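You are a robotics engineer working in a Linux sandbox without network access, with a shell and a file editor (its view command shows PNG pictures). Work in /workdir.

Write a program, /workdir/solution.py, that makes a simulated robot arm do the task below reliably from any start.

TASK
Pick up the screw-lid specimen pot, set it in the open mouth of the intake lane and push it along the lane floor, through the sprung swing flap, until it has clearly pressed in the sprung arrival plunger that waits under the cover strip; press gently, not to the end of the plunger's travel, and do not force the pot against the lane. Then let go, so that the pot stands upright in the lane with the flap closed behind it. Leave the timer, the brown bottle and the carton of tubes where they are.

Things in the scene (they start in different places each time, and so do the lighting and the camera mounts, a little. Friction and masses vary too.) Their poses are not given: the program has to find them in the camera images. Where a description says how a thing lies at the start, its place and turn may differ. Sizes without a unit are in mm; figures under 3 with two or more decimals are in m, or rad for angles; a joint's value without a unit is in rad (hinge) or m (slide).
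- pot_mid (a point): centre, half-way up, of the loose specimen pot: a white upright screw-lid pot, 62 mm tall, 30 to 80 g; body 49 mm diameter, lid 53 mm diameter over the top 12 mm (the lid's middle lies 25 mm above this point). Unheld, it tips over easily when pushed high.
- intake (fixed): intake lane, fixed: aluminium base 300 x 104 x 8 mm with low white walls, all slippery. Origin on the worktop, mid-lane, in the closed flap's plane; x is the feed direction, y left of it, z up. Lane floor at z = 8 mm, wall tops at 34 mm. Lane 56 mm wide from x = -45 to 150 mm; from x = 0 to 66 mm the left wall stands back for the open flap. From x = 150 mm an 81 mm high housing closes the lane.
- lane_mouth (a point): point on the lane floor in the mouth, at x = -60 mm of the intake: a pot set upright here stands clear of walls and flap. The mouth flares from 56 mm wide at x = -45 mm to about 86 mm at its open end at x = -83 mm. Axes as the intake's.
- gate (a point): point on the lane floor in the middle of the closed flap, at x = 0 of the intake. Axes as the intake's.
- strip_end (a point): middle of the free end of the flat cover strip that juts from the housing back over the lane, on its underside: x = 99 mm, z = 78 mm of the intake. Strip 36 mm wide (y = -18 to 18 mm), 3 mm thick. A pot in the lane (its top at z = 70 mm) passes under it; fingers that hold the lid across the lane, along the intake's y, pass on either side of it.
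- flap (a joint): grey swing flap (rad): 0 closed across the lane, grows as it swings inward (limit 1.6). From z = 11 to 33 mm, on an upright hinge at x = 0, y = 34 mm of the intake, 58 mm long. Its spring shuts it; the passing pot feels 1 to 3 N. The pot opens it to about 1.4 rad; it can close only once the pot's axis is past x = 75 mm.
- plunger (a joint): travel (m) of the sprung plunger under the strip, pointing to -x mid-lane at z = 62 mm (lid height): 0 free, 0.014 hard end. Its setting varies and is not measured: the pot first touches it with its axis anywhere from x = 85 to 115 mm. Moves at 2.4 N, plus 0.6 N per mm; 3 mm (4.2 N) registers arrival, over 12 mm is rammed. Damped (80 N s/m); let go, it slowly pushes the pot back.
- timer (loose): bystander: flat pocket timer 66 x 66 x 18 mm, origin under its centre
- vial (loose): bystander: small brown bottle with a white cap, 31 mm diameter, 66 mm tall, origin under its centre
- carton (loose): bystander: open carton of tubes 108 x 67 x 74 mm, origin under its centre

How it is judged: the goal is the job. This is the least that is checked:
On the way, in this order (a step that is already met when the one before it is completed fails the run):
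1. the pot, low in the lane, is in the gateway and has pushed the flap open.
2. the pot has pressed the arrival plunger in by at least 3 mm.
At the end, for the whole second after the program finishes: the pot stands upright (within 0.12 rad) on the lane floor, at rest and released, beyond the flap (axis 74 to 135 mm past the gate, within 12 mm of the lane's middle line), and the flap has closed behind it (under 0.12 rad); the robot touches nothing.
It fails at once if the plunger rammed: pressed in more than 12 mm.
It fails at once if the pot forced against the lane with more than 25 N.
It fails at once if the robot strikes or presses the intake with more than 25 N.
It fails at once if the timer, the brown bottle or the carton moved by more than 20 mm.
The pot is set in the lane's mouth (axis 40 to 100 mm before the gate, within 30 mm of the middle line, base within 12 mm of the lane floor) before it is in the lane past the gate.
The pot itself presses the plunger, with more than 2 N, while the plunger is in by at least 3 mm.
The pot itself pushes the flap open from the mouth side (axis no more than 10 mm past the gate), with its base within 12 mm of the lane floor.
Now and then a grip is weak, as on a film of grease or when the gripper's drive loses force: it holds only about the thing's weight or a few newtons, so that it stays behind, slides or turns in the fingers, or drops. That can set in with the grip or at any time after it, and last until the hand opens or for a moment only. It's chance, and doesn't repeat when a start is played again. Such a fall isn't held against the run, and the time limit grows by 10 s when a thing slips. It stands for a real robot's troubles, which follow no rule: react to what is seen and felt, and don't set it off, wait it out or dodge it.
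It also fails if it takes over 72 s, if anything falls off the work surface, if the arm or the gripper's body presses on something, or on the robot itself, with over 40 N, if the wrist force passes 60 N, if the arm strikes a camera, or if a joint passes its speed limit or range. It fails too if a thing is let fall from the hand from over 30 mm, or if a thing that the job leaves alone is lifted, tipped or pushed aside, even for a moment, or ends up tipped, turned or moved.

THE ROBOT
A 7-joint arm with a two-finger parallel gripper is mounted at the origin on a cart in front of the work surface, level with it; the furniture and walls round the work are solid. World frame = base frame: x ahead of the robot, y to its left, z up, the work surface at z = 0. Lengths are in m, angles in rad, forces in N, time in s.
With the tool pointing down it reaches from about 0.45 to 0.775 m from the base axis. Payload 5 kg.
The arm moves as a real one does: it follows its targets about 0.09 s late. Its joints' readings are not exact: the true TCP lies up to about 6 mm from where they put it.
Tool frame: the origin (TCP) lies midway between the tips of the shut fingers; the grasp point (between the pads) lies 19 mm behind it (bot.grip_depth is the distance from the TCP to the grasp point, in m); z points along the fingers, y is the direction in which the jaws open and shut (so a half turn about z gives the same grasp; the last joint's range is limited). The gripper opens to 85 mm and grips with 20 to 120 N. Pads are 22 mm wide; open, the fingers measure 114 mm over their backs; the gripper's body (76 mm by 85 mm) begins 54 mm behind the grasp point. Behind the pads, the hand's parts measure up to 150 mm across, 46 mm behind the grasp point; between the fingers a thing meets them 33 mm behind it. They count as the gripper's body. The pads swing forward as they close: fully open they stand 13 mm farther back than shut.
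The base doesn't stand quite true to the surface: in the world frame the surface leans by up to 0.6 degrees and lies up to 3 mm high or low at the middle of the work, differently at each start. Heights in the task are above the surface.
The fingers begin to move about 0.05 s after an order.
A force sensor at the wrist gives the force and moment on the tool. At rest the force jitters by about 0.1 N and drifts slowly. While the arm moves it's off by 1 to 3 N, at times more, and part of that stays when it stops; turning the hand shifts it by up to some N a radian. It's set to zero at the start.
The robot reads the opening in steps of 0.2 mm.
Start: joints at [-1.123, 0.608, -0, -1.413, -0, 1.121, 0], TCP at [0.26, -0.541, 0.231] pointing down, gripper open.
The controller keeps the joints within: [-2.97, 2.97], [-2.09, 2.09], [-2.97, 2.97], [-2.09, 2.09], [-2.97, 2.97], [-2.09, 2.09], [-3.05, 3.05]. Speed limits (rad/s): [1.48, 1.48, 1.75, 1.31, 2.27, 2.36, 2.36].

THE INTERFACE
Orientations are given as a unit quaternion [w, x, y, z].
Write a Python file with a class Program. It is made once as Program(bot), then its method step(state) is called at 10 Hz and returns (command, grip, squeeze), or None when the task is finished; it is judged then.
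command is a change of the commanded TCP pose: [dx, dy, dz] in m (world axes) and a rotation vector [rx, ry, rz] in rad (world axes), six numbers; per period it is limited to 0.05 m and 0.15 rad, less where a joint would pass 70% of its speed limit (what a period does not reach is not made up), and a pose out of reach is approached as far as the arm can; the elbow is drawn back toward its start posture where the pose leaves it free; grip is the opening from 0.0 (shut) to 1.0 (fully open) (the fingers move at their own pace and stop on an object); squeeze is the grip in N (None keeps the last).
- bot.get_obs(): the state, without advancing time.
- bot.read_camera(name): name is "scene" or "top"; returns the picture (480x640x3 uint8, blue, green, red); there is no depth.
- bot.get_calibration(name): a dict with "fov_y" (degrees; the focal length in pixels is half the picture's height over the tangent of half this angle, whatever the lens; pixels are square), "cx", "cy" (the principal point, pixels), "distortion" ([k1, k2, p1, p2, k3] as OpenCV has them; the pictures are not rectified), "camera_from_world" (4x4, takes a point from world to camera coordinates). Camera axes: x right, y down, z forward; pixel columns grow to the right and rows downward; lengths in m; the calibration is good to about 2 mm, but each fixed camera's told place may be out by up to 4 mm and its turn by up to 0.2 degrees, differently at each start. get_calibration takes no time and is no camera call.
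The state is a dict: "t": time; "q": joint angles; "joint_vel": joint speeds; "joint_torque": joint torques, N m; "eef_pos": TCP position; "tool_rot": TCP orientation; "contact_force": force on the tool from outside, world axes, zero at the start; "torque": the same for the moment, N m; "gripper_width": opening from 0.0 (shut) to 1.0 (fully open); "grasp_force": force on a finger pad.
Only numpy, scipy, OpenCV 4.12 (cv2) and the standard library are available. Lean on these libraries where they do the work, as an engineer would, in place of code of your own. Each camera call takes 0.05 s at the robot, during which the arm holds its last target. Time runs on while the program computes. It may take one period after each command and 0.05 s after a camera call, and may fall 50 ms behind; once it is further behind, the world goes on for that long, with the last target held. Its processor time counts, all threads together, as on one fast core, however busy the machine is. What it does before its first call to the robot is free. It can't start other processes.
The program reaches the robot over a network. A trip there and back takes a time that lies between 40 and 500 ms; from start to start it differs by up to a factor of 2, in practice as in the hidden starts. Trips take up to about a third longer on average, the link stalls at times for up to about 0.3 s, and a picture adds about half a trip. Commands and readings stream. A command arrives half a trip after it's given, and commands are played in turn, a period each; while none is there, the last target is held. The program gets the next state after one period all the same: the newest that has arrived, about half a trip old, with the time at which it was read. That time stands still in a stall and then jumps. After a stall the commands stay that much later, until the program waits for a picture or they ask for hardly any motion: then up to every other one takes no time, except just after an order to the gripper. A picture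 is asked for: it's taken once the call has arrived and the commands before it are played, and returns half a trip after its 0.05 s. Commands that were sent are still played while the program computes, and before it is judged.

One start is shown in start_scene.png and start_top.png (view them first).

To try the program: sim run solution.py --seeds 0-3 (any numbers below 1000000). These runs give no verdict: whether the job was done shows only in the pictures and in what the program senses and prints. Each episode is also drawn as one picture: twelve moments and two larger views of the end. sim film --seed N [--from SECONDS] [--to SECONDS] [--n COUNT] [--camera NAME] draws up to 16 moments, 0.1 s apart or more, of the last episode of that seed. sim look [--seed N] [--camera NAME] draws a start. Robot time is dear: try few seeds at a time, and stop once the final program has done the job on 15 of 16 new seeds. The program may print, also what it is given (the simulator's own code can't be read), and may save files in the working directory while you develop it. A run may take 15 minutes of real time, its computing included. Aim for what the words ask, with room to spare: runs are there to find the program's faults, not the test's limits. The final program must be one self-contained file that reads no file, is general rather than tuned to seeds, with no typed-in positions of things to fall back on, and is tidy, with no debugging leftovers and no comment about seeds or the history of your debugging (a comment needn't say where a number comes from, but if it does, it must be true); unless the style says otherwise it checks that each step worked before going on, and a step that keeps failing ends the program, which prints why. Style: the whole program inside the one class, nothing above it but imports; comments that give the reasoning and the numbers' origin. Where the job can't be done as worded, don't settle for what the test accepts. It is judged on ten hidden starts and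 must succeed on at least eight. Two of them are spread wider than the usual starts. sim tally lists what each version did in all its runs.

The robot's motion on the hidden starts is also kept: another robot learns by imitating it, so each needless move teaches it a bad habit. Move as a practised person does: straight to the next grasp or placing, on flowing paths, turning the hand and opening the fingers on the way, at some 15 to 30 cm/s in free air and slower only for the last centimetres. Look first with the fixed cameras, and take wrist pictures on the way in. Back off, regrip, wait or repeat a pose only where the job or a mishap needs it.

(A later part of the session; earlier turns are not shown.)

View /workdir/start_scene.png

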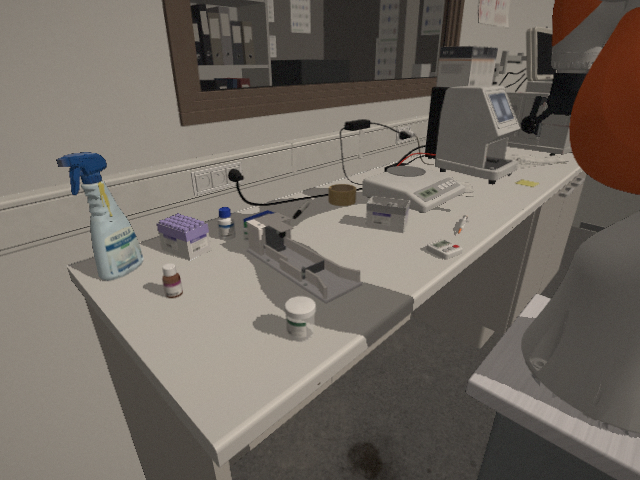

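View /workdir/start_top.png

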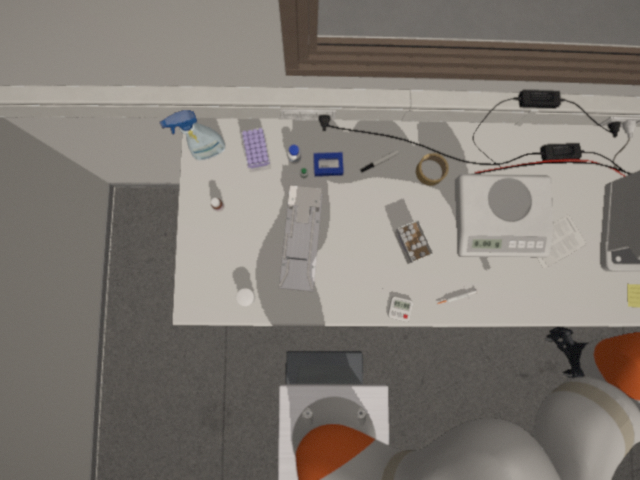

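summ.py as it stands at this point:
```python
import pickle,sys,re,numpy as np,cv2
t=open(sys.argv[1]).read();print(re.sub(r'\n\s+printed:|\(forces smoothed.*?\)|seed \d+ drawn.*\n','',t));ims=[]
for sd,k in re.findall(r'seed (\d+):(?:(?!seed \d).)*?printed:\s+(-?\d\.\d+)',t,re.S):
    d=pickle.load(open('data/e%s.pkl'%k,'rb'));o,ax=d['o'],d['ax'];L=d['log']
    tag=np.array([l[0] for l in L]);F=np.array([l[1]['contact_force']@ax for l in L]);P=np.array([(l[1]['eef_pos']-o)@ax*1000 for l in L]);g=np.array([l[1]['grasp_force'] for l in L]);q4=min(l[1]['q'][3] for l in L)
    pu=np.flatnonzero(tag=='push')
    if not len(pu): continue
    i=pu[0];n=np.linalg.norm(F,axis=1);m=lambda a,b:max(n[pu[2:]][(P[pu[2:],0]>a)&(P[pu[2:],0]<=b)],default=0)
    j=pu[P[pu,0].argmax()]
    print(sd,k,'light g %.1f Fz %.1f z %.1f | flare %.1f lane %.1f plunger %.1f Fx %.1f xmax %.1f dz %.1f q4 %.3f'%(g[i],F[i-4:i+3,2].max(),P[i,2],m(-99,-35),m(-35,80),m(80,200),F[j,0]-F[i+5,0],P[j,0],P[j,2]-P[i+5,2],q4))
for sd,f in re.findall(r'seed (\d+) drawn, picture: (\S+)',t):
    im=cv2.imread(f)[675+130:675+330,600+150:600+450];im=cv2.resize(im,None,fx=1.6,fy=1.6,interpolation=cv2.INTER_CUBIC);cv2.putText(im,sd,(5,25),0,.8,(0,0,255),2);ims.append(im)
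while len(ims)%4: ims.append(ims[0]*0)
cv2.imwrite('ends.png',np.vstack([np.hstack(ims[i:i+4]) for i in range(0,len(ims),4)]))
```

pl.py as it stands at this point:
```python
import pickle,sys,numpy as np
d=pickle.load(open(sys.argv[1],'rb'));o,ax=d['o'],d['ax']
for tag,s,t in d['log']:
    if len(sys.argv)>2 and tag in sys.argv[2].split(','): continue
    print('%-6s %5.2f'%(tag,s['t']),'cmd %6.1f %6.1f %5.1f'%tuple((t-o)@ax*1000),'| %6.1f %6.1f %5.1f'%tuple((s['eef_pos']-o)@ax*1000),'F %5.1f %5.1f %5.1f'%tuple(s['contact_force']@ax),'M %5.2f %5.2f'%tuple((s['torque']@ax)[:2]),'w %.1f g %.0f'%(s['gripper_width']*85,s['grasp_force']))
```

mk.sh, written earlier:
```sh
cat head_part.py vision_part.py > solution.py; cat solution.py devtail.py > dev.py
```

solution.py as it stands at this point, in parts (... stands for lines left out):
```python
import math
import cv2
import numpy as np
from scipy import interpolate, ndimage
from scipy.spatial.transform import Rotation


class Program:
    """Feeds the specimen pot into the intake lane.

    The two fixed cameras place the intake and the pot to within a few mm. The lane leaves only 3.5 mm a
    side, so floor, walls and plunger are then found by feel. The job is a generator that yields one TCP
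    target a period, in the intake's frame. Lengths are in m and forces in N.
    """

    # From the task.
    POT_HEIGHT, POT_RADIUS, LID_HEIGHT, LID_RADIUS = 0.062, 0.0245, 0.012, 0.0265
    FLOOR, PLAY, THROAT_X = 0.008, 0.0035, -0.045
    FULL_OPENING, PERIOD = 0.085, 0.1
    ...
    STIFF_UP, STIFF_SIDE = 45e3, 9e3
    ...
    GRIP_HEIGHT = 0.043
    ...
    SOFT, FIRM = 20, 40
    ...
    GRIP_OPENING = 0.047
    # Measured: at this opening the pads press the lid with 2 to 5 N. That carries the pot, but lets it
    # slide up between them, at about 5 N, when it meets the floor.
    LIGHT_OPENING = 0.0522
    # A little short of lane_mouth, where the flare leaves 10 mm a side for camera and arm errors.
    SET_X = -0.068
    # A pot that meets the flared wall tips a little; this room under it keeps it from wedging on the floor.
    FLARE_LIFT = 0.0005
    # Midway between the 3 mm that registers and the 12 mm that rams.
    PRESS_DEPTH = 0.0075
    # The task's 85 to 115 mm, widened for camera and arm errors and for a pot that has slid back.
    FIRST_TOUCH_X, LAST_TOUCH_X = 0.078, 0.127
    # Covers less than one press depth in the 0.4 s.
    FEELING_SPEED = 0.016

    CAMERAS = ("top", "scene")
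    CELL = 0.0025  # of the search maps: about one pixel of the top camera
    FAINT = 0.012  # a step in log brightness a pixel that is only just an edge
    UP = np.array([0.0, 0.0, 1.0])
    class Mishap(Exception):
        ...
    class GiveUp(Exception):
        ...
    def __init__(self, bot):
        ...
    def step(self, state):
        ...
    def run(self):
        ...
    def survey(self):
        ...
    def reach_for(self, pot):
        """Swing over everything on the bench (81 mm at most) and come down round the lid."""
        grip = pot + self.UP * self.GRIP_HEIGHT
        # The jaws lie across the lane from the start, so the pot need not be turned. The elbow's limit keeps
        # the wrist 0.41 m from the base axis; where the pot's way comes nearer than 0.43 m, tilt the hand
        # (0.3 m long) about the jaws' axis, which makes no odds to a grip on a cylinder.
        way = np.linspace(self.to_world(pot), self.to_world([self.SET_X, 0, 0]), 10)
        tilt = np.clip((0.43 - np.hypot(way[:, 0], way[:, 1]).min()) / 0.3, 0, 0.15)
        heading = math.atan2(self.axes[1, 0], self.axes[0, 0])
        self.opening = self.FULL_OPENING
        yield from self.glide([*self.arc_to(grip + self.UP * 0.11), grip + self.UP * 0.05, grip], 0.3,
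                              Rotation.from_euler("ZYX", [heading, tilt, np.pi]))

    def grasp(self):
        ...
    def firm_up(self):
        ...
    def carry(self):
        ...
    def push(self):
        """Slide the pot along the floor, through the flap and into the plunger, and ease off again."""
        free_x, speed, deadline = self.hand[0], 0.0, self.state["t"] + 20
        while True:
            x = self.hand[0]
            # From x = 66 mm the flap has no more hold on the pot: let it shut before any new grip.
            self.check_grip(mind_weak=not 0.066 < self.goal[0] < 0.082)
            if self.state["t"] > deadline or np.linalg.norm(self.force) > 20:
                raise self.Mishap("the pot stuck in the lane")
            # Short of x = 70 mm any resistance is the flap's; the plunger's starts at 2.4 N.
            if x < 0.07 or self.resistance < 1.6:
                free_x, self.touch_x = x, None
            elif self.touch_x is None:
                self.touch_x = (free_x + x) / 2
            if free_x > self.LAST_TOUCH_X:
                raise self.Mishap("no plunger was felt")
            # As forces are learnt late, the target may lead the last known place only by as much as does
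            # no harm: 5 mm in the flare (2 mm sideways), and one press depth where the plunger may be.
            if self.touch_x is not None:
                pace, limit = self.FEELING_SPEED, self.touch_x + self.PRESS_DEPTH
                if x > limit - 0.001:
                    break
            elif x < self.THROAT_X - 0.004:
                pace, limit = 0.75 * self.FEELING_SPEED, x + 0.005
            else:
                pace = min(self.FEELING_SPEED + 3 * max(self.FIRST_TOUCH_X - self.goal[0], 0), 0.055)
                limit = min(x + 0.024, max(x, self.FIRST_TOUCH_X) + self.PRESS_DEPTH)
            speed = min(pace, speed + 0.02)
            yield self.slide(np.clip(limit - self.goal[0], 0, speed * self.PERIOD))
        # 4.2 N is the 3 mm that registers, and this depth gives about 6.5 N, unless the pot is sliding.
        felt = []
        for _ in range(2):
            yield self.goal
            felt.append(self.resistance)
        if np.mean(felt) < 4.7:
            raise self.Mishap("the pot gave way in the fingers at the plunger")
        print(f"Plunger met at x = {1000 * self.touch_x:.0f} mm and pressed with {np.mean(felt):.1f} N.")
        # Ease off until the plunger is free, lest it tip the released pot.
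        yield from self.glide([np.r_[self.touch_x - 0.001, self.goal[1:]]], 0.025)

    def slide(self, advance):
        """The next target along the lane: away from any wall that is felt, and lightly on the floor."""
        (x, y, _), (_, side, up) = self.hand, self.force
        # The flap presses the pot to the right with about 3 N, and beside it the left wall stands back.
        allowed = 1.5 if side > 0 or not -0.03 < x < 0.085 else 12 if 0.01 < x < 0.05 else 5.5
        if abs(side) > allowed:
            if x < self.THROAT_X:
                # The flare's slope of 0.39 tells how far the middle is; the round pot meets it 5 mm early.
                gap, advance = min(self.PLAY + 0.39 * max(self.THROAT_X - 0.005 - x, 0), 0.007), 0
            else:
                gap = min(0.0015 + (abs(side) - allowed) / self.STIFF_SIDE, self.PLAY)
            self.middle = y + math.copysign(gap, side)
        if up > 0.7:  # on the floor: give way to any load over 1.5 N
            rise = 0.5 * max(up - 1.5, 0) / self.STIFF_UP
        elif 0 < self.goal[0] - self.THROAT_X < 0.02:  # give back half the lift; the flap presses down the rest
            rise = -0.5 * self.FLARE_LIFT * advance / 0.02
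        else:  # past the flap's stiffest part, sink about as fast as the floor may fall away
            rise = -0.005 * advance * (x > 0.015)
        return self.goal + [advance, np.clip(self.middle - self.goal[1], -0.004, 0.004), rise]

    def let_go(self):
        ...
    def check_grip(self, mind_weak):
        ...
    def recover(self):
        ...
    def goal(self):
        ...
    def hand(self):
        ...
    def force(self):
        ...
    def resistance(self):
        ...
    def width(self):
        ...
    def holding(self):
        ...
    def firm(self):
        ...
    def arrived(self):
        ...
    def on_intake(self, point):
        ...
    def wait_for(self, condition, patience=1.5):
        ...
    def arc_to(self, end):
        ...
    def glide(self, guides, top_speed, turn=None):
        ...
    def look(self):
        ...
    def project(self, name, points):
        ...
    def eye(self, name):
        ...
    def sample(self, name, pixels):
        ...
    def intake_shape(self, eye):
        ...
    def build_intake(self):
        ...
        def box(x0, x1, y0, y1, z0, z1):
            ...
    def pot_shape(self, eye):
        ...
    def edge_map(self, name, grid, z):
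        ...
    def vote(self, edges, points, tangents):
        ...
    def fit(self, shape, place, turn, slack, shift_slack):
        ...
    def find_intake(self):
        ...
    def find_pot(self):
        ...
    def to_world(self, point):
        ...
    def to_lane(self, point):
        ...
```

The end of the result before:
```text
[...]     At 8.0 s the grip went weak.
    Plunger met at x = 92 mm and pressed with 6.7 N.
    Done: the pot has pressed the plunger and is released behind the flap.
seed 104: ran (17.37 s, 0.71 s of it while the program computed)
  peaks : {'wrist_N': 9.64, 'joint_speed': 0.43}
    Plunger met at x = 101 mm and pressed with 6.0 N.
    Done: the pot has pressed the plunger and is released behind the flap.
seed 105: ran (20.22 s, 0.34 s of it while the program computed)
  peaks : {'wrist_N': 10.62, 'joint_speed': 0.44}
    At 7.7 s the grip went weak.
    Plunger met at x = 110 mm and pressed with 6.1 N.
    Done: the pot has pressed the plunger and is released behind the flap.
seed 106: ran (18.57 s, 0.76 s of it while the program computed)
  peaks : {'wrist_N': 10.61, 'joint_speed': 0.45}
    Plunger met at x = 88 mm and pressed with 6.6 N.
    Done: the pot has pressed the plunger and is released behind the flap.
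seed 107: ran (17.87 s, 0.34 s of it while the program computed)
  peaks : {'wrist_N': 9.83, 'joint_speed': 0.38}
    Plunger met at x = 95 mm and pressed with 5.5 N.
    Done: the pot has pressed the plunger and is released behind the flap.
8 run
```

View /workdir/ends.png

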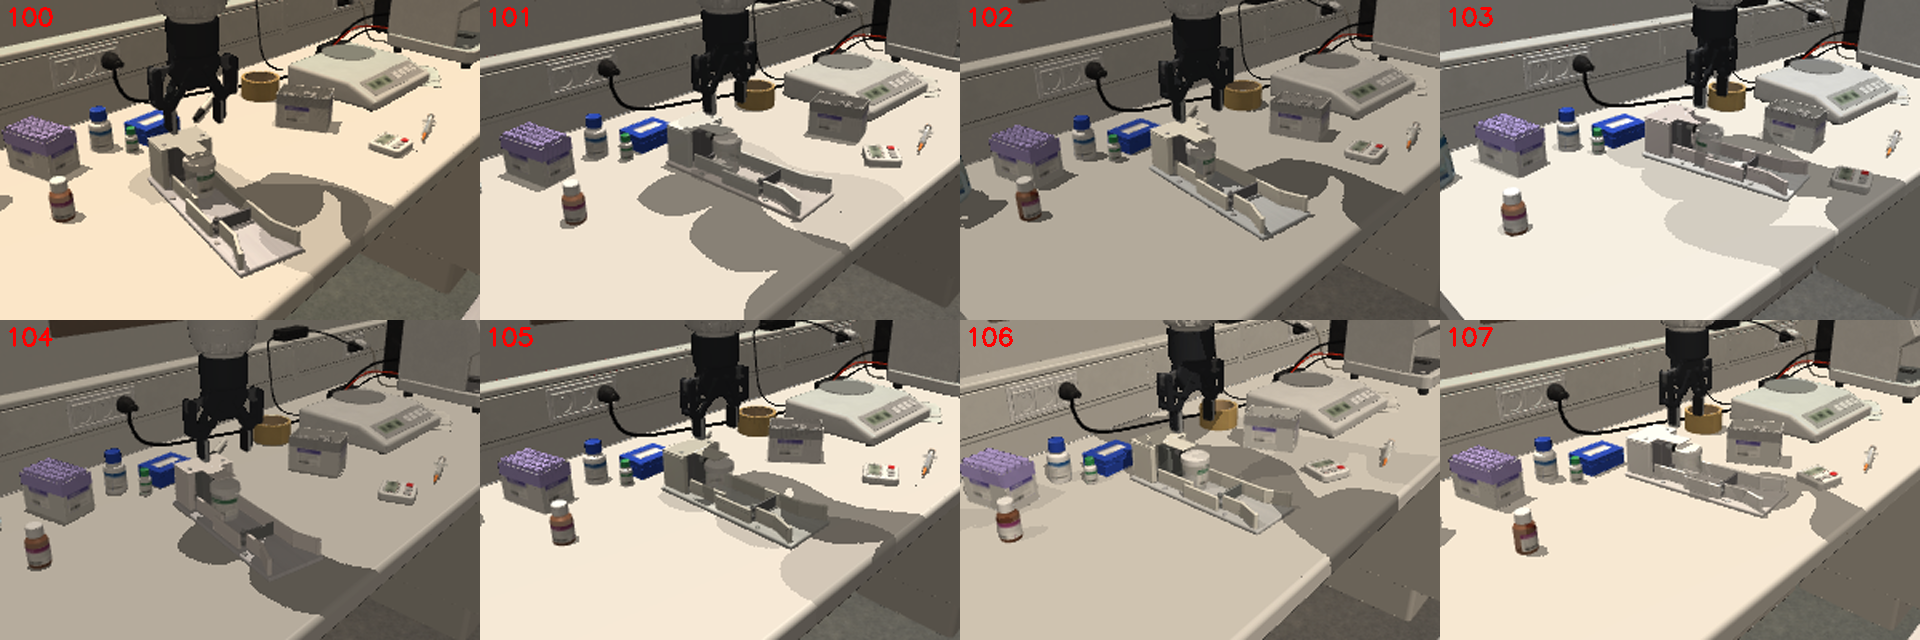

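```bash
cd /workdir; python3 - <<'E'
s=open('head_part.py').read()
def rep(a,b):
    global s
    assert a in s,a
    s=s.replace(a,b)
rep("""                self.touch_x = (free_x + x) / 2
""","""                # Readings may be far apart after a stall; the spring's 0.6 N a mm tells how deep it is already.
                self.touch_x = np.clip(x - (self.resistance - 2.4) / 600, free_x, x)
""")
rep("Swing over everything on the bench (81 mm at most)","Swing over the intake and the bystanders (81 mm high at most)")
rep("side, so floor, walls and plunger are then found by feel. The job is a generator that yields one TCP\n    target a period,","side, so the push is then steered and stopped by feel. The job is a generator that yields one TCP\n    target a period,")
open('head_part.py','w').write(s)
E
sh mk.sh; sim run solution.py --seeds 200-207 > r.log; python3 summ.py r.log
```

View /workdir/ends.png

```text
seed 200: ran (16.91 s, 0.62 s of it while the program computed)
  peaks : {'wrist_N': 12.84, 'joint_speed': 0.38}
    Plunger met at x = 85 mm and pressed with 6.2 N.
    Done: the pot has pressed the plunger and is released behind the flap.
seed 201: ran (18.69 s, 0.51 s of it while the program computed)
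  peaks : {'wrist_N': 9.82, 'joint_speed': 0.42}
    Plunger met at x = 112 mm and pressed with 5.6 N.
    Done: the pot has pressed the plunger and is released behind the flap.
seed 202: ran (17.02 s, 0.6 s of it while the program computed)
  peaks : {'wrist_N': 8.79, 'joint_speed': 0.44}
    Plunger met at x = 86 mm and pressed with 5.2 N.
    Done: the pot has pressed the plunger and is released behind the flap.
seed 203: ran (21.76 s, 0.75 s of it while the program computed)
  peaks : {'wrist_N': 9.2, 'joint_speed': 0.39}
    At 10.1 s the grip went weak.
    Plunger met at x = 108 mm and pressed with 5.2 N.
    Done: the pot has pressed the plunger and is released behind the flap.
seed 204: ran (17.77 s, 0.38 s of it while the program computed)
  peaks : {'wrist_N': 8.95, 'joint_speed': 0.44}
    Plunger met at x = 102 mm and pressed with 5.7 N.
    Done: the pot has pressed the plunger and is released behind the flap.
seed 205: ran (25.92 s, 0.47 s of it while the program computed)
  peaks : {'wrist_N': 20.0, 'joint_speed': 0.44}
    At 11.8 s the pot stuck in the lane.
    Plunger met at x = 93 mm and pressed with 5.8 N.
    Done: the pot has pressed the plunger and is released behind the flap.
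seed 206: ran (20.9 s, 0.27 s of it while the program computed)
  peaks : {'wrist_N': 10.8, 'joint_speed': 0.58}
    At 9.9 s the grip went weak.
    At 11.9 s the grip stayed weak.
    Plunger met at x = 103 mm and pressed with 5.4 N.
    Done: the pot has pressed the plunger and is released behind the flap.
seed 207: ran (17.96 s, 0.32 s of it while the program computed)
  peaks : {'wrist_N': 7.9, 'joint_speed': 0.45}
    Plunger met at x = 94 mm and pressed with 5.8 N.
    Done: the pot has pressed the plunger and is released behind the flap.
8 run
```

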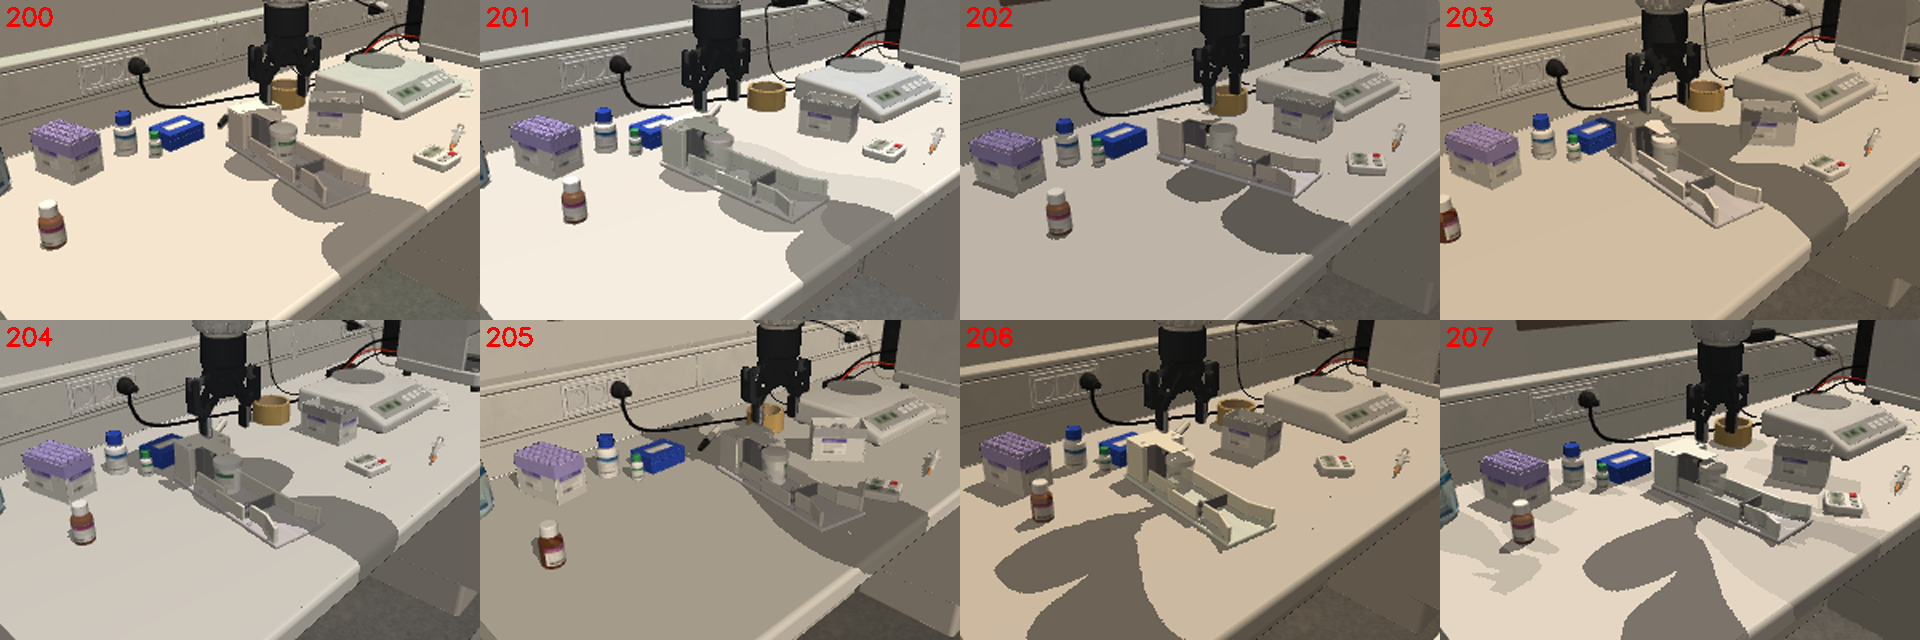

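```bash
cd /workdir; sim run dev.py --seeds 205 > r.log; python3 summ.py r.log;  f=$(ls -t data/e*|head -1); python3 pl.py $f reach_,carry | head -75; python3 -c "
import pickle;d=pickle.load(open('$f','rb'));print(d['ax'].round(4),d['shift'])"
```

```text
seed 205: ran (25.92 s, 0.27 s of it while the program computed)
  peaks : {'wrist_N': 20.62, 'joint_speed': 0.44}
    0.084500
    At 11.8 s the pot stuck in the lane.
    Plunger met at x = 93 mm and pressed with 5.9 N.
    Done: the pot has pressed the plunger and is released behind the flap.
    middle 0.0 touch 0.09303804255000564
1 run

205 0.084500 light g 41.6 Fz 4.8 z 47.2 | flare 1.1 lane 19.4 plunger 11.8 Fx -6.5 xmax 100.0 dz 4.3 q4 -2.030
grasp   4.36 cmd -141.8  228.9  42.1 | -141.7  228.9  84.6 F   0.4  -0.1  -0.3 M  0.01 -0.04 w 85.1 g 0
grasp   4.46 cmd -141.8  228.9  42.1 | -141.8  228.9  70.0 F   0.2   0.9  -0.4 M  0.02 -0.03 w 85.1 g 0
grasp   4.56 cmd -141.8  228.9  42.1 | -141.8  228.8  58.1 F  -0.6   0.2  -0.8 M  0.02 -0.03 w 85.1 g 0
grasp   4.66 cmd -141.8  228.9  42.1 | -141.9  228.8  49.1 F   0.7   0.2  -0.9 M  0.00 -0.04 w 85.1 g 0
grasp   4.76 cmd -141.8  228.9  42.1 | -141.9  228.8  43.7 F   0.1   0.7  -0.9 M  0.01 -0.02 w 85.1 g 0
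grasp   4.86 cmd -141.8  228.9  42.1 | -141.9  228.8  42.2 F   0.2   0.2   0.3 M  0.00 -0.02 w 74.1 g 0
grasp   4.96 cmd -141.8  228.9  42.1 | -141.8  228.9  42.1 F   0.1  -0.2   0.6 M  0.01 -0.04 w 60.0 g 0
firm_u  5.06 cmd -141.8  228.9  43.3 | -141.8  228.9  42.2 F  -1.6  -0.6  10.0 M -0.16  0.43 w 51.6 g 19
firm_u  5.16 cmd -141.8  228.9  43.3 | -141.8  228.9  42.3 F  -1.5  -0.6   9.0 M -0.18  0.35 w 51.6 g 19
firm_u  5.26 cmd -141.8  228.9  43.3 | -141.8  228.9  42.3 F  -1.3  -1.1   8.9 M -0.20  0.34 w 51.6 g 19
firm_u  5.36 cmd -141.8  228.9  43.3 | -141.8  228.9  42.3 F  -1.4  -0.9   9.2 M -0.20  0.34 w 51.6 g 19
firm_u  5.46 cmd -141.8  228.9  43.3 | -141.8  228.8  42.3 F  -1.3  -0.5   7.2 M -0.19  0.27 w 51.4 g 20
firm_u  7.85 cmd  -68.0    0.0  47.2 |  -68.0    0.0  46.2 F  -0.2   0.3   4.4 M  0.10  0.02 w 52.2 g 2
firm_u  7.96 cmd  -68.0    0.0  47.2 |  -68.0    0.0  46.1 F  -0.7   0.6   4.5 M  0.15  0.14 w 52.2 g 2
firm_u  8.06 cmd  -68.0    0.0  47.2 |  -68.0    0.0  46.1 F  -1.2   0.6   4.5 M  0.18  0.16 w 52.2 g 2
firm_u  8.16 cmd  -68.0    0.0  47.2 |  -68.0    0.0  46.1 F  -0.9   0.7   4.8 M  0.17  0.15 w 52.2 g 2
firm_u  8.26 cmd  -68.0    0.0  47.2 |  -68.0    0.0  46.1 F  -0.4   0.6   2.9 M  0.14  0.08 w 52.2 g 2
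firm_u  8.36 cmd  -68.0    0.0  47.2 |  -68.0    0.0  46.8 F  -0.0  -0.0   0.0 M  0.01 -0.04 w 52.2 g 2
push    8.46 cmd  -66.8    0.0  47.2 |  -68.0   -0.0  47.2 F  -0.0   0.1  -0.5 M  0.00 -0.04 w 50.8 g 42
push    8.56 cmd  -65.6    0.0  47.2 |  -68.0    0.0  47.2 F   0.2  -0.3  -0.4 M -0.00 -0.04 w 50.8 g 42
push    8.66 cmd  -64.4    0.0  47.2 |  -68.0    0.0  47.2 F   0.0   0.1  -0.4 M  0.00 -0.02 w 50.8 g 42
push    8.76 cmd  -63.2    0.0  47.2 |  -68.0    0.0  47.2 F  -0.1   0.0  -0.3 M -0.01 -0.03 w 50.8 g 42
push    8.85 cmd  -63.0    0.0  47.2 |  -68.0   -0.0  47.2 F  -0.1   0.1  -0.2 M  0.00 -0.03 w 50.8 g 42
push    8.96 cmd  -62.2    0.0  47.2 |  -67.2   -0.0  47.2 F   0.3   0.0  -0.1 M  0.02 -0.03 w 50.8 g 42
push    9.06 cmd  -61.0   -0.0  47.2 |  -66.0    0.0  47.2 F   0.3  -0.4   0.1 M  0.03 -0.05 w 50.8 g 42
push    9.16 cmd  -59.8    0.0  47.2 |  -64.8   -0.0  47.2 F  -0.1   0.1   0.0 M  0.01 -0.03 w 50.8 g 42
push    9.25 cmd  -58.7    0.0  47.2 |  -63.7    0.0  47.2 F  -0.6  -0.2   0.2 M  0.00 -0.02 w 50.8 g 42
push    9.35 cmd  -57.6    0.0  47.2 |  -62.6   -0.0  47.2 F  -0.3  -0.2  -0.2 M -0.01 -0.02 w 50.8 g 42
push    9.46 cmd  -56.4    0.0  47.2 |  -61.4    0.0  47.2 F  -0.4   0.3  -0.4 M  0.01 -0.04 w 50.8 g 42
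push    9.54 cmd  -55.5   -0.0  47.2 |  -60.5    0.0  47.2 F  -0.3   0.3  -0.4 M -0.02 -0.05 w 50.8 g 42
push    9.65 cmd  -54.3   -0.0  47.2 |  -59.2   -0.0  47.2 F  -0.3   0.1  -0.7 M  0.00 -0.03 w 50.8 g 42
push    9.76 cmd  -53.1   -0.0  47.2 |  -58.0   -0.0  47.2 F   0.0   0.2  -0.6 M -0.01 -0.04 w 50.8 g 42
push    9.86 cmd  -51.9   -0.0  47.2 |  -56.9   -0.0  47.2 F  -0.2  -0.1  -0.3 M  0.01 -0.03 w 50.8 g 42
push    9.96 cmd  -50.8   -0.0  47.2 |  -55.8    0.0  47.2 F  -0.1   0.2  -0.4 M  0.01 -0.04 w 50.8 g 42
push   10.06 cmd  -49.7    0.0  47.2 |  -54.7    0.0  47.2 F  -0.4   0.5  -0.2 M  0.01 -0.02 w 50.8 g 42
push   10.16 cmd  -48.5   -0.0  47.2 |  -53.5    0.0  47.2 F  -0.3   0.3  -0.4 M  0.02 -0.03 w 50.8 g 42
push   10.26 cmd  -47.3   -0.0  47.2 |  -52.3   -0.0  47.2 F   0.2   0.4  -0.3 M -0.01 -0.02 w 50.8 g 42
push   10.35 cmd  -46.3    0.0  47.2 |  -51.3   -0.0  47.2 F  -0.2   0.8  -0.4 M  0.00 -0.05 w 50.8 g 42
push   10.46 cmd  -45.1   -0.0  47.2 |  -50.1   -0.0  47.2 F  -0.3   0.4  -0.4 M  0.00 -0.04 w 50.8 g 42
push   10.55 cmd  -44.0    0.0  47.2 |  -49.0    0.0  47.2 F   0.4   0.2  -0.5 M  0.02 -0.04 w 50.8 g 42
push   10.66 cmd  -40.8    0.0  47.2 |  -47.7    0.0  47.2 F  -0.0   0.1  -0.5 M  0.00 -0.05 w 50.8 g 42
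push   10.76 cmd  -35.6    0.0  47.1 |  -46.7   -0.0  47.2 F  -0.1  -0.0  -0.1 M  0.01 -0.02 w 50.8 g 42
push   10.86 cmd  -30.1    0.0  47.0 |  -45.5    0.0  47.2 F  -0.1  -0.3  -0.4 M  0.01 -0.04 w 50.8 g 42
push   10.96 cmd  -24.6    0.0  47.0 |  -44.4    0.0  47.2 F  -0.7   0.3  -0.3 M -0.01 -0.02 w 50.8 g 42
push   11.06 cmd  -19.1   -0.0  47.0 |  -41.9   -0.0  47.2 F  -1.0  -0.2  -0.3 M -0.00 -0.01 w 50.8 g 42
push   11.15 cmd  -13.8    0.0  47.0 |  -37.8   -0.0  47.1 F   0.3  -0.1  -0.5 M  0.01 -0.04 w 50.8 g 42
push   11.26 cmd   -8.3   -0.0  47.0 |  -32.1   -0.0  47.0 F   0.0  -0.3  -0.1 M  0.01 -0.03 w 50.8 g 42
push   11.35 cmd   -3.0    0.0  47.0 |  -27.0   -0.0  47.0 F  -0.6   0.3   5.5 M  0.07  0.20 w 50.8 g 42
push   11.46 cmd    2.5    0.0  47.1 |  -21.2    0.0  47.1 F  -3.8  -0.2  11.8 M  0.06  0.87 w 50.8 g 42
push   11.56 cmd    8.0    0.0  47.3 |  -15.9   -0.0  47.1 F  -5.8  -0.4  14.5 M -0.02  1.17 w 50.8 g 43
push   11.65 cmd   13.1   -0.0  47.5 |  -10.9   -0.0  47.2 F  -6.7  -1.4  18.1 M -0.18  1.41 w 50.8 g 43
recove 11.76 cmd   10.6    0.0  47.5 |   -5.1   -0.1  47.3 F  -7.4  -2.1  19.4 M -0.43  1.53 w 50.8 g 43
recove 11.86 cmd    3.1   -0.0  47.6 |    0.3   -0.2  47.3 F  -6.6  -3.1  18.4 M -0.62  1.41 w 50.8 g 43
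recove 11.95 cmd   -4.9   -0.0  47.6 |    5.4   -0.2  47.4 F  -5.8  -3.5  15.0 M -0.72  1.20 w 50.8 g 43
recove 12.06 cmd  -12.9   -0.0  47.7 |   11.0   -0.2  47.6 F  -2.5  -3.9  10.6 M -0.74  0.76 w 50.8 g 42
recove 12.15 cmd  -20.9   -0.0  47.8 |   11.3   -0.2  47.6 F   2.0  -3.9   5.1 M -0.82 -0.14 w 50.8 g 42
recove 12.26 cmd  -28.9   -0.0  47.8 |    5.6   -0.3  47.6 F  -0.8  -4.4   1.4 M -0.85  0.07 w 50.8 g 42
recove 12.36 cmd  -36.9    0.0  47.9 |   -2.2   -0.2  47.6 F  -1.2  -3.0   0.1 M -0.66  0.24 w 50.8 g 42
recove 12.46 cmd  -43.6   -0.0  48.0 |  -10.3   -0.1  47.6 F  -1.5  -1.7  -0.5 M -0.33  0.28 w 50.8 g 42
recove 12.55 cmd  -45.0    0.0  48.0 |  -17.6   -0.1  47.7 F  -0.7  -0.8  -0.3 M -0.15  0.22 w 50.8 g 42
recove 12.65 cmd  -45.0    0.0  48.0 |  -25.5   -0.0  47.8 F  -0.8   0.9   0.3 M  0.01  0.17 w 50.8 g 42
recove 12.74 cmd  -45.0    0.0  48.0 |  -32.8    0.0  47.8 F   0.1   0.7  -0.2 M  0.02 -0.04 w 50.8 g 42
recove 12.86 cmd  -45.0    0.0  48.0 |  -41.1    0.0  47.9 F  -1.7   0.5  -0.8 M  0.03  0.02 w 50.8 g 42
let_go 12.96 cmd  -45.0    0.0  48.0 |  -44.4   -0.0  48.0 F  -0.4   0.1  -0.4 M  0.01 -0.01 w 50.8 g 42
let_go 13.06 cmd  -45.0    0.0  48.0 |  -45.0    0.0  48.0 F  -0.1   0.1  -0.2 M -0.01 -0.03 w 50.8 g 42
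let_go 13.16 cmd  -45.0    0.0  48.0 |  -45.0   -0.0  48.0 F   0.2  -0.1  -0.0 M -0.01 -0.05 w 50.8 g 42
recove 13.26 cmd  -45.0    0.0  50.5 |  -45.0   -0.0  48.0 F   0.2  -0.1   0.1 M  0.01 -0.04 w 62.6 g 0
recove 13.36 cmd  -45.0    0.0  58.0 |  -45.0    0.0  48.0 F   0.2  -0.3  -0.1 M  0.01 -0.04 w 72.0 g 0
recove 13.46 cmd  -45.0    0.0  72.5 |  -45.0   -0.0  48.0 F   0.1   0.1  -0.7 M -0.01 -0.04 w 72.0 g 0
recove 13.55 cmd  -45.0    0.0  94.0 |  -45.1   -0.0  49.5 F   0.1   0.1  -0.9 M  0.01 -0.05 w 72.0 g 0
recove 13.64 cmd  -45.0    0.0 122.0 |  -45.1   -0.0  54.3 F   0.3  -0.3  -0.7 M  0.01 -0.06 w 72.0 g 0
recove 13.76 cmd  -44.8  -10.6 144.3 |  -45.1   -0.0  67.7 F   0.3   0.4  -1.9 M -0.00 -0.03 w 72.0 g 0
recove 13.86 cmd  -44.1  -37.9 150.6 |  -44.9    0.0  86.3 F   0.7   0.0  -0.6 M  0.02 -0.09 w 72.0 g 0
recove 13.96 cmd  -43.5  -65.7 153.8 |  -44.9   -0.1 110.1 F  -0.8   1.3   1.3 M  0.09 -0.03 w 72.0 g 0
recove 14.04 cmd  -42.9  -93.6 155.8 |  -44.6   -4.8 130.6 F   0.4   0.4   1.2 M  0.07 -0.03 w 72.0 g 0
[[ 9.818e-01  1.899e-01  5.600e-03]
 [-1.899e-01  9.818e-01  9.000e-04]
 [-5.400e-03 -2.000e-03  1.000e+00]] {'top': array([-0.18433614, -0.0076596 ]), 'scene': array([-0.66003276, -0.8793097 ])}
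```

```bash
cd /workdir; python3 - <<'E'
s=open('head_part.py').read()
def rep(a,b):
    global s
    assert a in s,a
    s=s.replace(a,b)
rep("""                # Readings may be far apart after a stall; the spring's 0.6 N a mm tells how deep it is already.
                self.touch_x = np.clip(x - (self.resistance - 2.4) / 600, free_x, x)
""","""                # Readings may be far apart after a stall. The force tells how deep the plunger is already:
                # 0.6 N a mm, over the 2.4 N that starts it and about 1 N of damping.
                self.touch_x = np.clip(x - (self.resistance - 3.4) / 600, free_x, x)
""")
rep("""        return self.goal + [advance, np.clip(""","""        rise += (self.FLOOR_CLIMB - self.axes[2, 0]) * advance
        return self.goal + [advance, np.clip(""")
rep("""    # Midway between the 3 mm""","""    # Measured: by the arm's readings the lane floor climbs 5 mm a m, give or take as much again. The lean
    # that the cameras see is too unsure to improve on that.
    FLOOR_CLIMB = 0.005
    # Midway between the 3 mm""")
rep("this depth gives about 6.5 N","this depth gives about 6 N")
open('head_part.py','w').write(s)
E
sh mk.sh; (sim run dev.py --seeds 205; sim run dev.py --seeds 8) > r.log; python3 summ.py r.log; python3 pl.py $(ls -t data/e*|head -1) | grep push | awk 'NR%5==0'
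```

```text
seed 205: ran (18.72 s, 0.17 s of it while the program computed)
  peaks : {'wrist_N': 10.01, 'joint_speed': 0.44}
    0.084500
    Plunger met at x = 91 mm and pressed with 7.0 N.
    Done: the pot has pressed the plunger and is released behind the flap.
    middle 0.0 touch 0.0909893240606576
1 run
seed 8: ran (18.99 s, 0.23 s of it while the program computed)
  peaks : {'wrist_N': 7.11, 'joint_speed': 0.49}
    0.074630
    Plunger met at x = 113 mm and pressed with 6.0 N.
    Done: the pot has pressed the plunger and is released behind the flap.
    middle 0.0 touch 0.11267706087755719
1 run

205 0.084500 light g 41.6 Fz 4.5 z 47.2 | flare 1.0 lane 8.4 plunger 10.5 Fx -7.7 xmax 97.9 dz 1.7 q4 -2.029
8 0.074630 light g 41.6 Fz 5.0 z 47.1 | flare 1.5 lane 3.4 plunger 5.7 Fx -6.8 xmax 119.6 dz -1.4 q4 -2.005
push    8.32 cmd  -62.4    0.0  47.2 |  -67.4    0.0  47.2 F   0.8   0.2  -0.1 M  0.00  0.01 w 51.0 g 42
push    8.82 cmd  -56.8   -0.0  47.2 |  -61.8   -0.0  47.2 F   1.1   0.6  -0.6 M -0.01  0.02 w 51.0 g 42
push    9.32 cmd  -51.3    0.0  47.2 |  -56.3   -0.0  47.2 F   1.0   0.1  -0.2 M -0.01  0.02 w 51.0 g 42
push    9.82 cmd  -45.7   -0.0  47.1 |  -50.7    0.0  47.1 F   0.7   0.0  -0.3 M  0.02 -0.01 w 51.0 g 42
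push   10.32 cmd  -25.2    0.0  46.8 |  -45.2   -0.0  47.1 F   0.9  -0.0  -0.6 M  0.02  0.01 w 51.0 g 42
push   10.82 cmd    1.0   -0.0  46.7 |  -22.7   -0.0  46.8 F  -0.6   0.1  -0.4 M -0.01  0.29 w 51.0 g 42
push   11.31 cmd   16.8   -0.0  46.6 |    2.7   -0.2  46.6 F  -2.1  -2.1   1.0 M -0.57  0.63 w 51.0 g 42
push   11.82 cmd   43.2   -0.0  46.5 |   19.2   -0.2  46.6 F  -0.7  -3.0  -0.3 M -0.63  0.32 w 51.0 g 42
push   12.32 cmd   69.5    0.0  46.3 |   45.8   -0.1  46.5 F   0.2  -1.0  -0.3 M -0.40  0.13 w 51.0 g 42
push   12.81 cmd   81.8   -0.0  46.2 |   71.1   -0.1  46.3 F   2.0  -1.6  -0.2 M -0.40 -0.22 w 51.0 g 42
push   13.31 cmd   89.8    0.0  46.2 |   82.4   -0.0  46.2 F   1.2   0.3  -0.4 M -0.02 -0.02 w 51.0 g 42
push   13.82 cmd   97.8    0.0  46.1 |   90.5   -0.0  46.2 F   1.0   0.6  -0.5 M  0.00 -0.01 w 51.0 g 42
push   14.31 cmd  105.8   -0.0  46.1 |   98.4   -0.0  46.1 F   1.0   0.0  -0.5 M -0.00  0.01 w 51.0 g 42
push   14.75 cmd  113.0    0.0  46.0 |  105.5   -0.0  46.0 F   1.0   0.0  -0.9 M -0.01 -0.01 w 51.0 g 42
push   15.32 cmd  120.2   -0.0  45.9 |  113.5   -0.0  45.9 F  -3.2   0.2   0.4 M -0.02  0.74 w 51.0 g 42
push   15.82 cmd  120.2    0.0  45.9 |  119.5   -0.0  45.7 F  -5.5  -0.0   0.9 M -0.07  1.24 w 51.0 g 42
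push   16.32 cmd  111.7    0.0  45.9 |  118.4   -0.0  45.8 F  -3.2  -0.1   0.3 M -0.03  0.82 w 51.0 g 42
```

```bash
cd /workdir; sim run solution.py --seeds 300-307 > r.log; python3 summ.py r.log
```

View /workdir/ends.png

```text
seed 300: ran (18.9 s, 0.52 s of it while the program computed)
  peaks : {'wrist_N': 10.16, 'joint_speed': 0.42}
    At 8.0 s the grip went weak.
    Plunger met at x = 112 mm and pressed with 6.3 N.
    Done: the pot has pressed the plunger and is released behind the flap.
seed 301: ran (18.82 s, 0.54 s of it while the program computed)
  peaks : {'wrist_N': 6.9, 'joint_speed': 0.42}
    Plunger met at x = 98 mm and pressed with 6.4 N.
    Done: the pot has pressed the plunger and is released behind the flap.
seed 302: ran (18.92 s, 0.49 s of it while the program computed)
  peaks : {'wrist_N': 10.6, 'joint_speed': 0.43}
    Plunger met at x = 100 mm and pressed with 6.2 N.
    Done: the pot has pressed the plunger and is released behind the flap.
seed 303: ran (24.67 s, 0.38 s of it while the program computed)
  peaks : {'wrist_N': 9.69, 'joint_speed': 0.44}
    At 6.6 s the grip stayed weak.
    At 8.6 s the grip went weak.
    At 12.1 s the grip stayed weak.
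    Plunger met at x = 90 mm and pressed with 6.9 N.
    Done: the pot has pressed the plunger and is released behind the flap.
seed 304: ran (18.59 s, 0.3 s of it while the program computed)
  peaks : {'wrist_N': 8.64, 'joint_speed': 0.42}
    At 9.4 s the grip went weak.
    Plunger met at x = 90 mm and pressed with 6.7 N.
    Done: the pot has pressed the plunger and is released behind the flap.
seed 305: ran (18.76 s, 0.44 s of it while the program computed)
  peaks : {'wrist_N': 9.77, 'joint_speed': 0.44}
    Plunger met at x = 97 mm and pressed with 6.3 N.
    Done: the pot has pressed the plunger and is released behind the flap.
seed 306: ran (20.13 s, 0.35 s of it while the program computed)
  peaks : {'wrist_N': 8.26, 'joint_speed': 0.47}
    Plunger met at x = 91 mm and pressed with 6.1 N.
    Done: the pot has pressed the plunger and is released behind the flap.
seed 307: ran (18.91 s, 0.42 s of it while the program computed)
  peaks : {'wrist_N': 9.7, 'joint_speed': 0.44}
    Plunger met at x = 109 mm and pressed with 6.3 N.
    Done: the pot has pressed the plunger and is released behind the flap.
8 run
```

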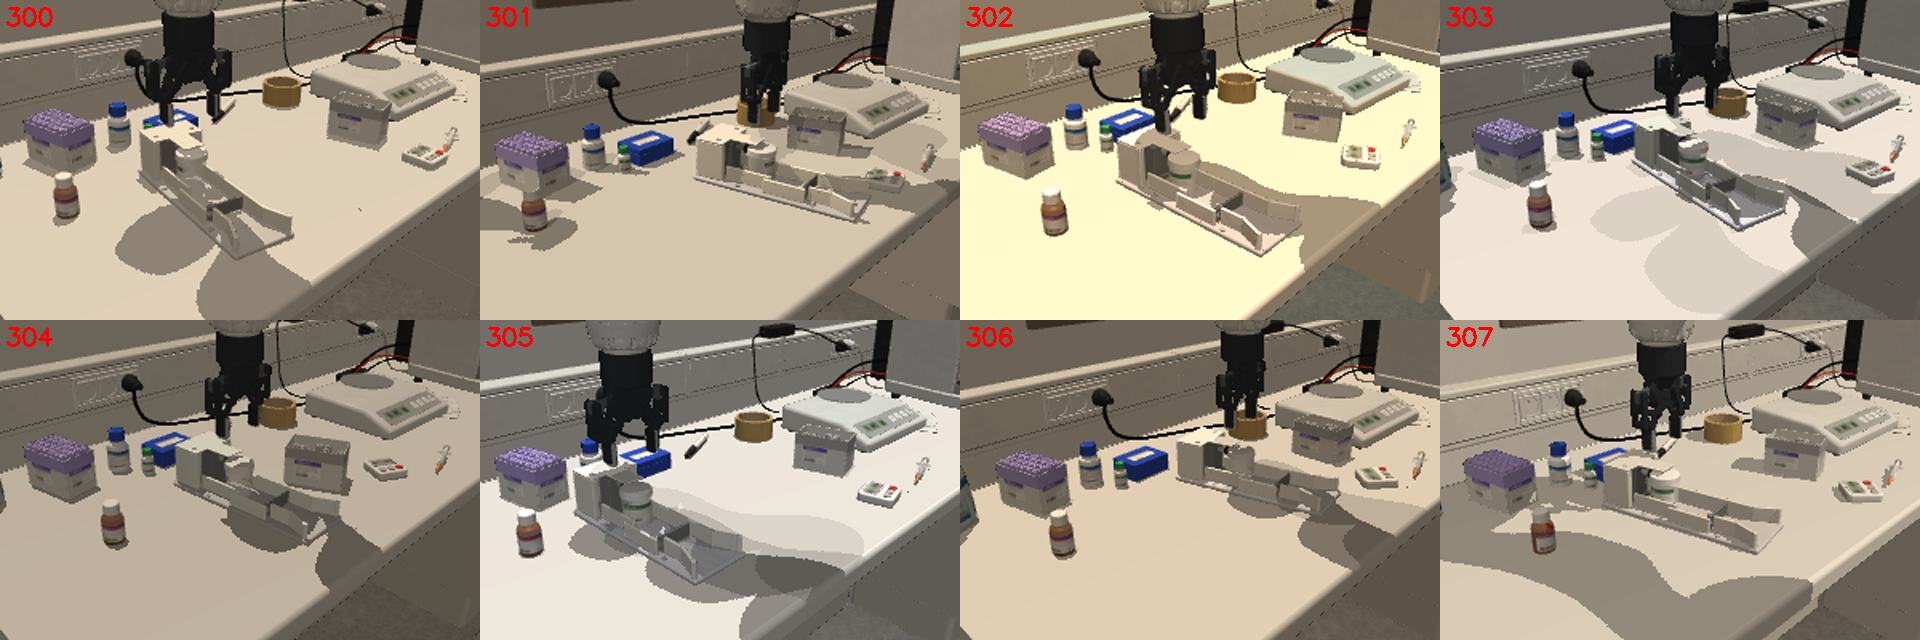

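```bash
cd /workdir; sim run solution.py --seeds 308-315 > r.log; python3 summ.py r.log; sim tally
```

View /workdir/ends.png

```text
seed 308: ran (20.62 s, 0.47 s of it while the program computed)
  peaks : {'wrist_N': 11.2, 'joint_speed': 0.4}
    Plunger met at x = 99 mm and pressed with 6.0 N.
    Done: the pot has pressed the plunger and is released behind the flap.
seed 309: ran (20.89 s, 0.43 s of it while the program computed)
  peaks : {'wrist_N': 9.01, 'joint_speed': 0.4}
    At 6.1 s the grip went weak.
    Plunger met at x = 110 mm and pressed with 6.6 N.
    Done: the pot has pressed the plunger and is released behind the flap.
seed 310: ran (19.16 s, 0.49 s of it while the program computed)
  peaks : {'wrist_N': 6.78, 'joint_speed': 0.43}
    Plunger met at x = 101 mm and pressed with 6.4 N.
    Done: the pot has pressed the plunger and is released behind the flap.
seed 311: ran (18.4 s, 0.5 s of it while the program computed)
  peaks : {'wrist_N': 10.63, 'joint_speed': 0.39}
    Plunger met at x = 103 mm and pressed with 6.7 N.
    Done: the pot has pressed the plunger and is released behind the flap.
seed 312: ran (20.52 s, 0.39 s of it while the program computed)
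  peaks : {'wrist_N': 8.01, 'joint_speed': 0.45}
    At 8.9 s the grip went weak.
    Plunger met at x = 108 mm and pressed with 6.5 N.
    Done: the pot has pressed the plunger and is released behind the flap.
seed 313: ran (19.42 s, 0.4 s of it while the program computed)
  peaks : {'wrist_N': 12.1, 'joint_speed': 0.4}
    Plunger met at x = 116 mm and pressed with 6.3 N.
    Done: the pot has pressed the plunger and is released behind the flap.
seed 314: ran (17.23 s, 0.42 s of it while the program computed)
  peaks : {'wrist_N': 11.04, 'joint_speed': 0.43}
    Plunger met at x = 90 mm and pressed with 6.6 N.
    Done: the pot has pressed the plunger and is released behind the flap.
seed 315: ran (18.17 s, 0.33 s of it while the program computed)
  peaks : {'wrist_N': 8.34, 'joint_speed': 0.45}
    Plunger met at x = 119 mm and pressed with 6.3 N.
    Done: the pot has pressed the plunger and is released behind the flap.
8 run

versions 1-7: 40 runs
version 8, fault.py: 1 runs, on seeds 12; peak wrist force 10 N, highest fall 26 mm, largest shift of a thing to be left alone 0 mm
version 9, fault.py: 1 runs, on seeds 13; peak wrist force 8 N, highest fall 0 mm, largest shift of a thing to be left alone 0 mm
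version 10, fault.py: 1 runs, on seeds 14; peak wrist force 18 N, highest fall 0 mm, largest shift of a thing to be left alone 0 mm
version 11, fault.py: 1 runs, on seeds 16; peak wrist force 10 N, highest fall 4 mm, largest shift of a thing to be left alone 0 mm
version 12, dev.py: 1 runs, on seeds 14; peak wrist force 10 N, highest fall 0 mm, largest shift of a thing to be left alone 0 mm
version 13, fault.py: 1 runs, on seeds 17; peak wrist force 16 N, highest fall 0 mm, largest shift of a thing to be left alone 0 mm
version 14, dev.py: 2 runs, on seeds 14,17; peak wrist force 13 N, highest fall 0 mm, largest shift of a thing to be left alone 0 mm
version 15, solution.py: 8 runs, on seeds 100-107; peak wrist force 15 N, highest fall 0 mm, largest shift of a thing to be left alone 0 mm
version 16, solution.py: 8 runs, on seeds 200-207; peak wrist force 20 N, highest fall 0 mm, largest shift of a thing to be left alone 0 mm
version 17, dev.py: 1 runs, on seeds 205; peak wrist force 21 N, highest fall 0 mm, largest shift of a thing to be left alone 0 mm
version 18, dev.py: 2 runs, on seeds 8,205; peak wrist force 10 N, highest fall 0 mm, largest shift of a thing to be left alone 0 mm
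version 19, solution.py as it stands: 16 runs, on seeds 300-315; peak wrist force 12 N, highest fall 4 mm, largest shift of a thing to be left alone 0 mm
```

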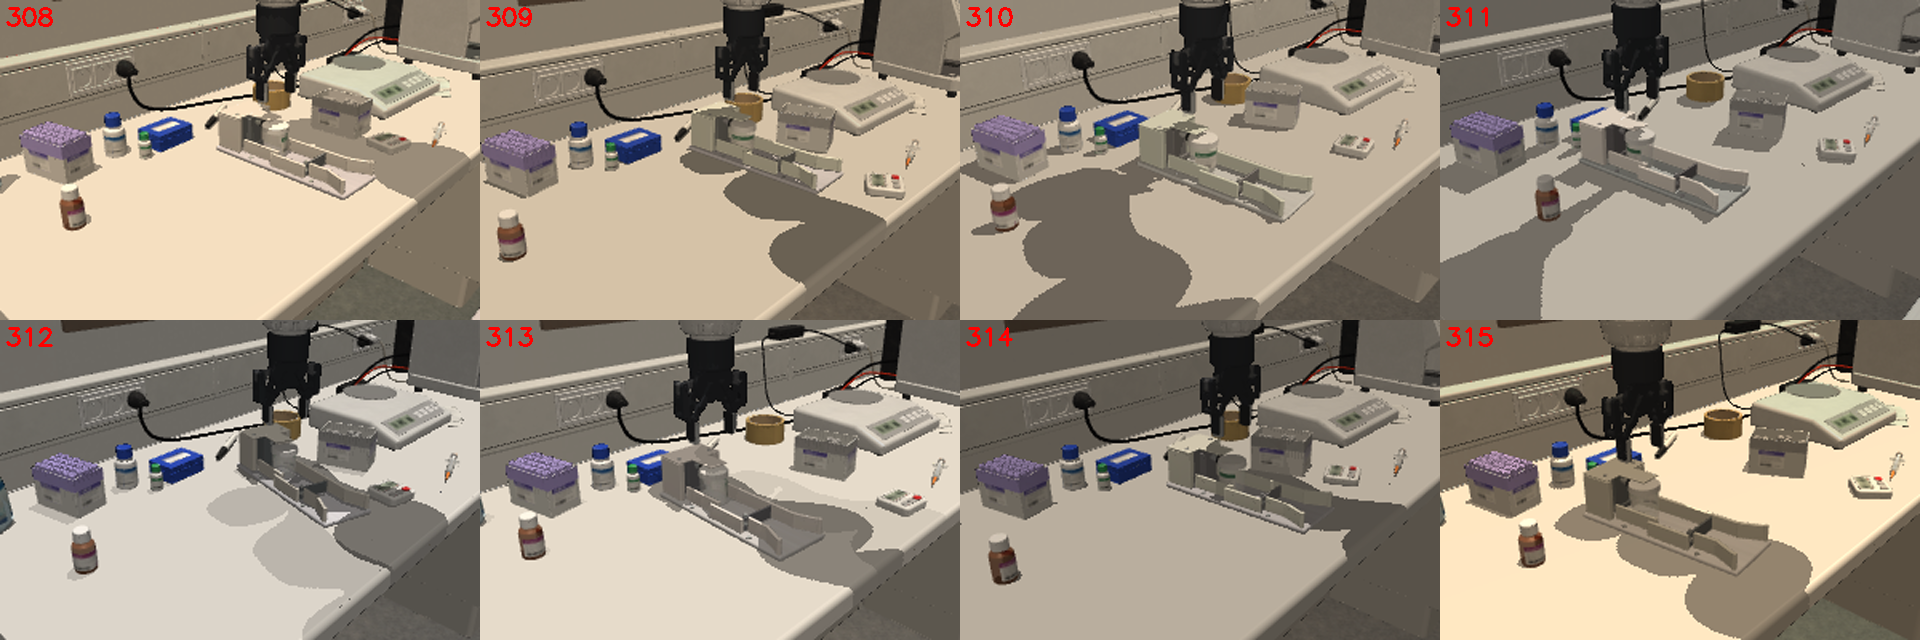

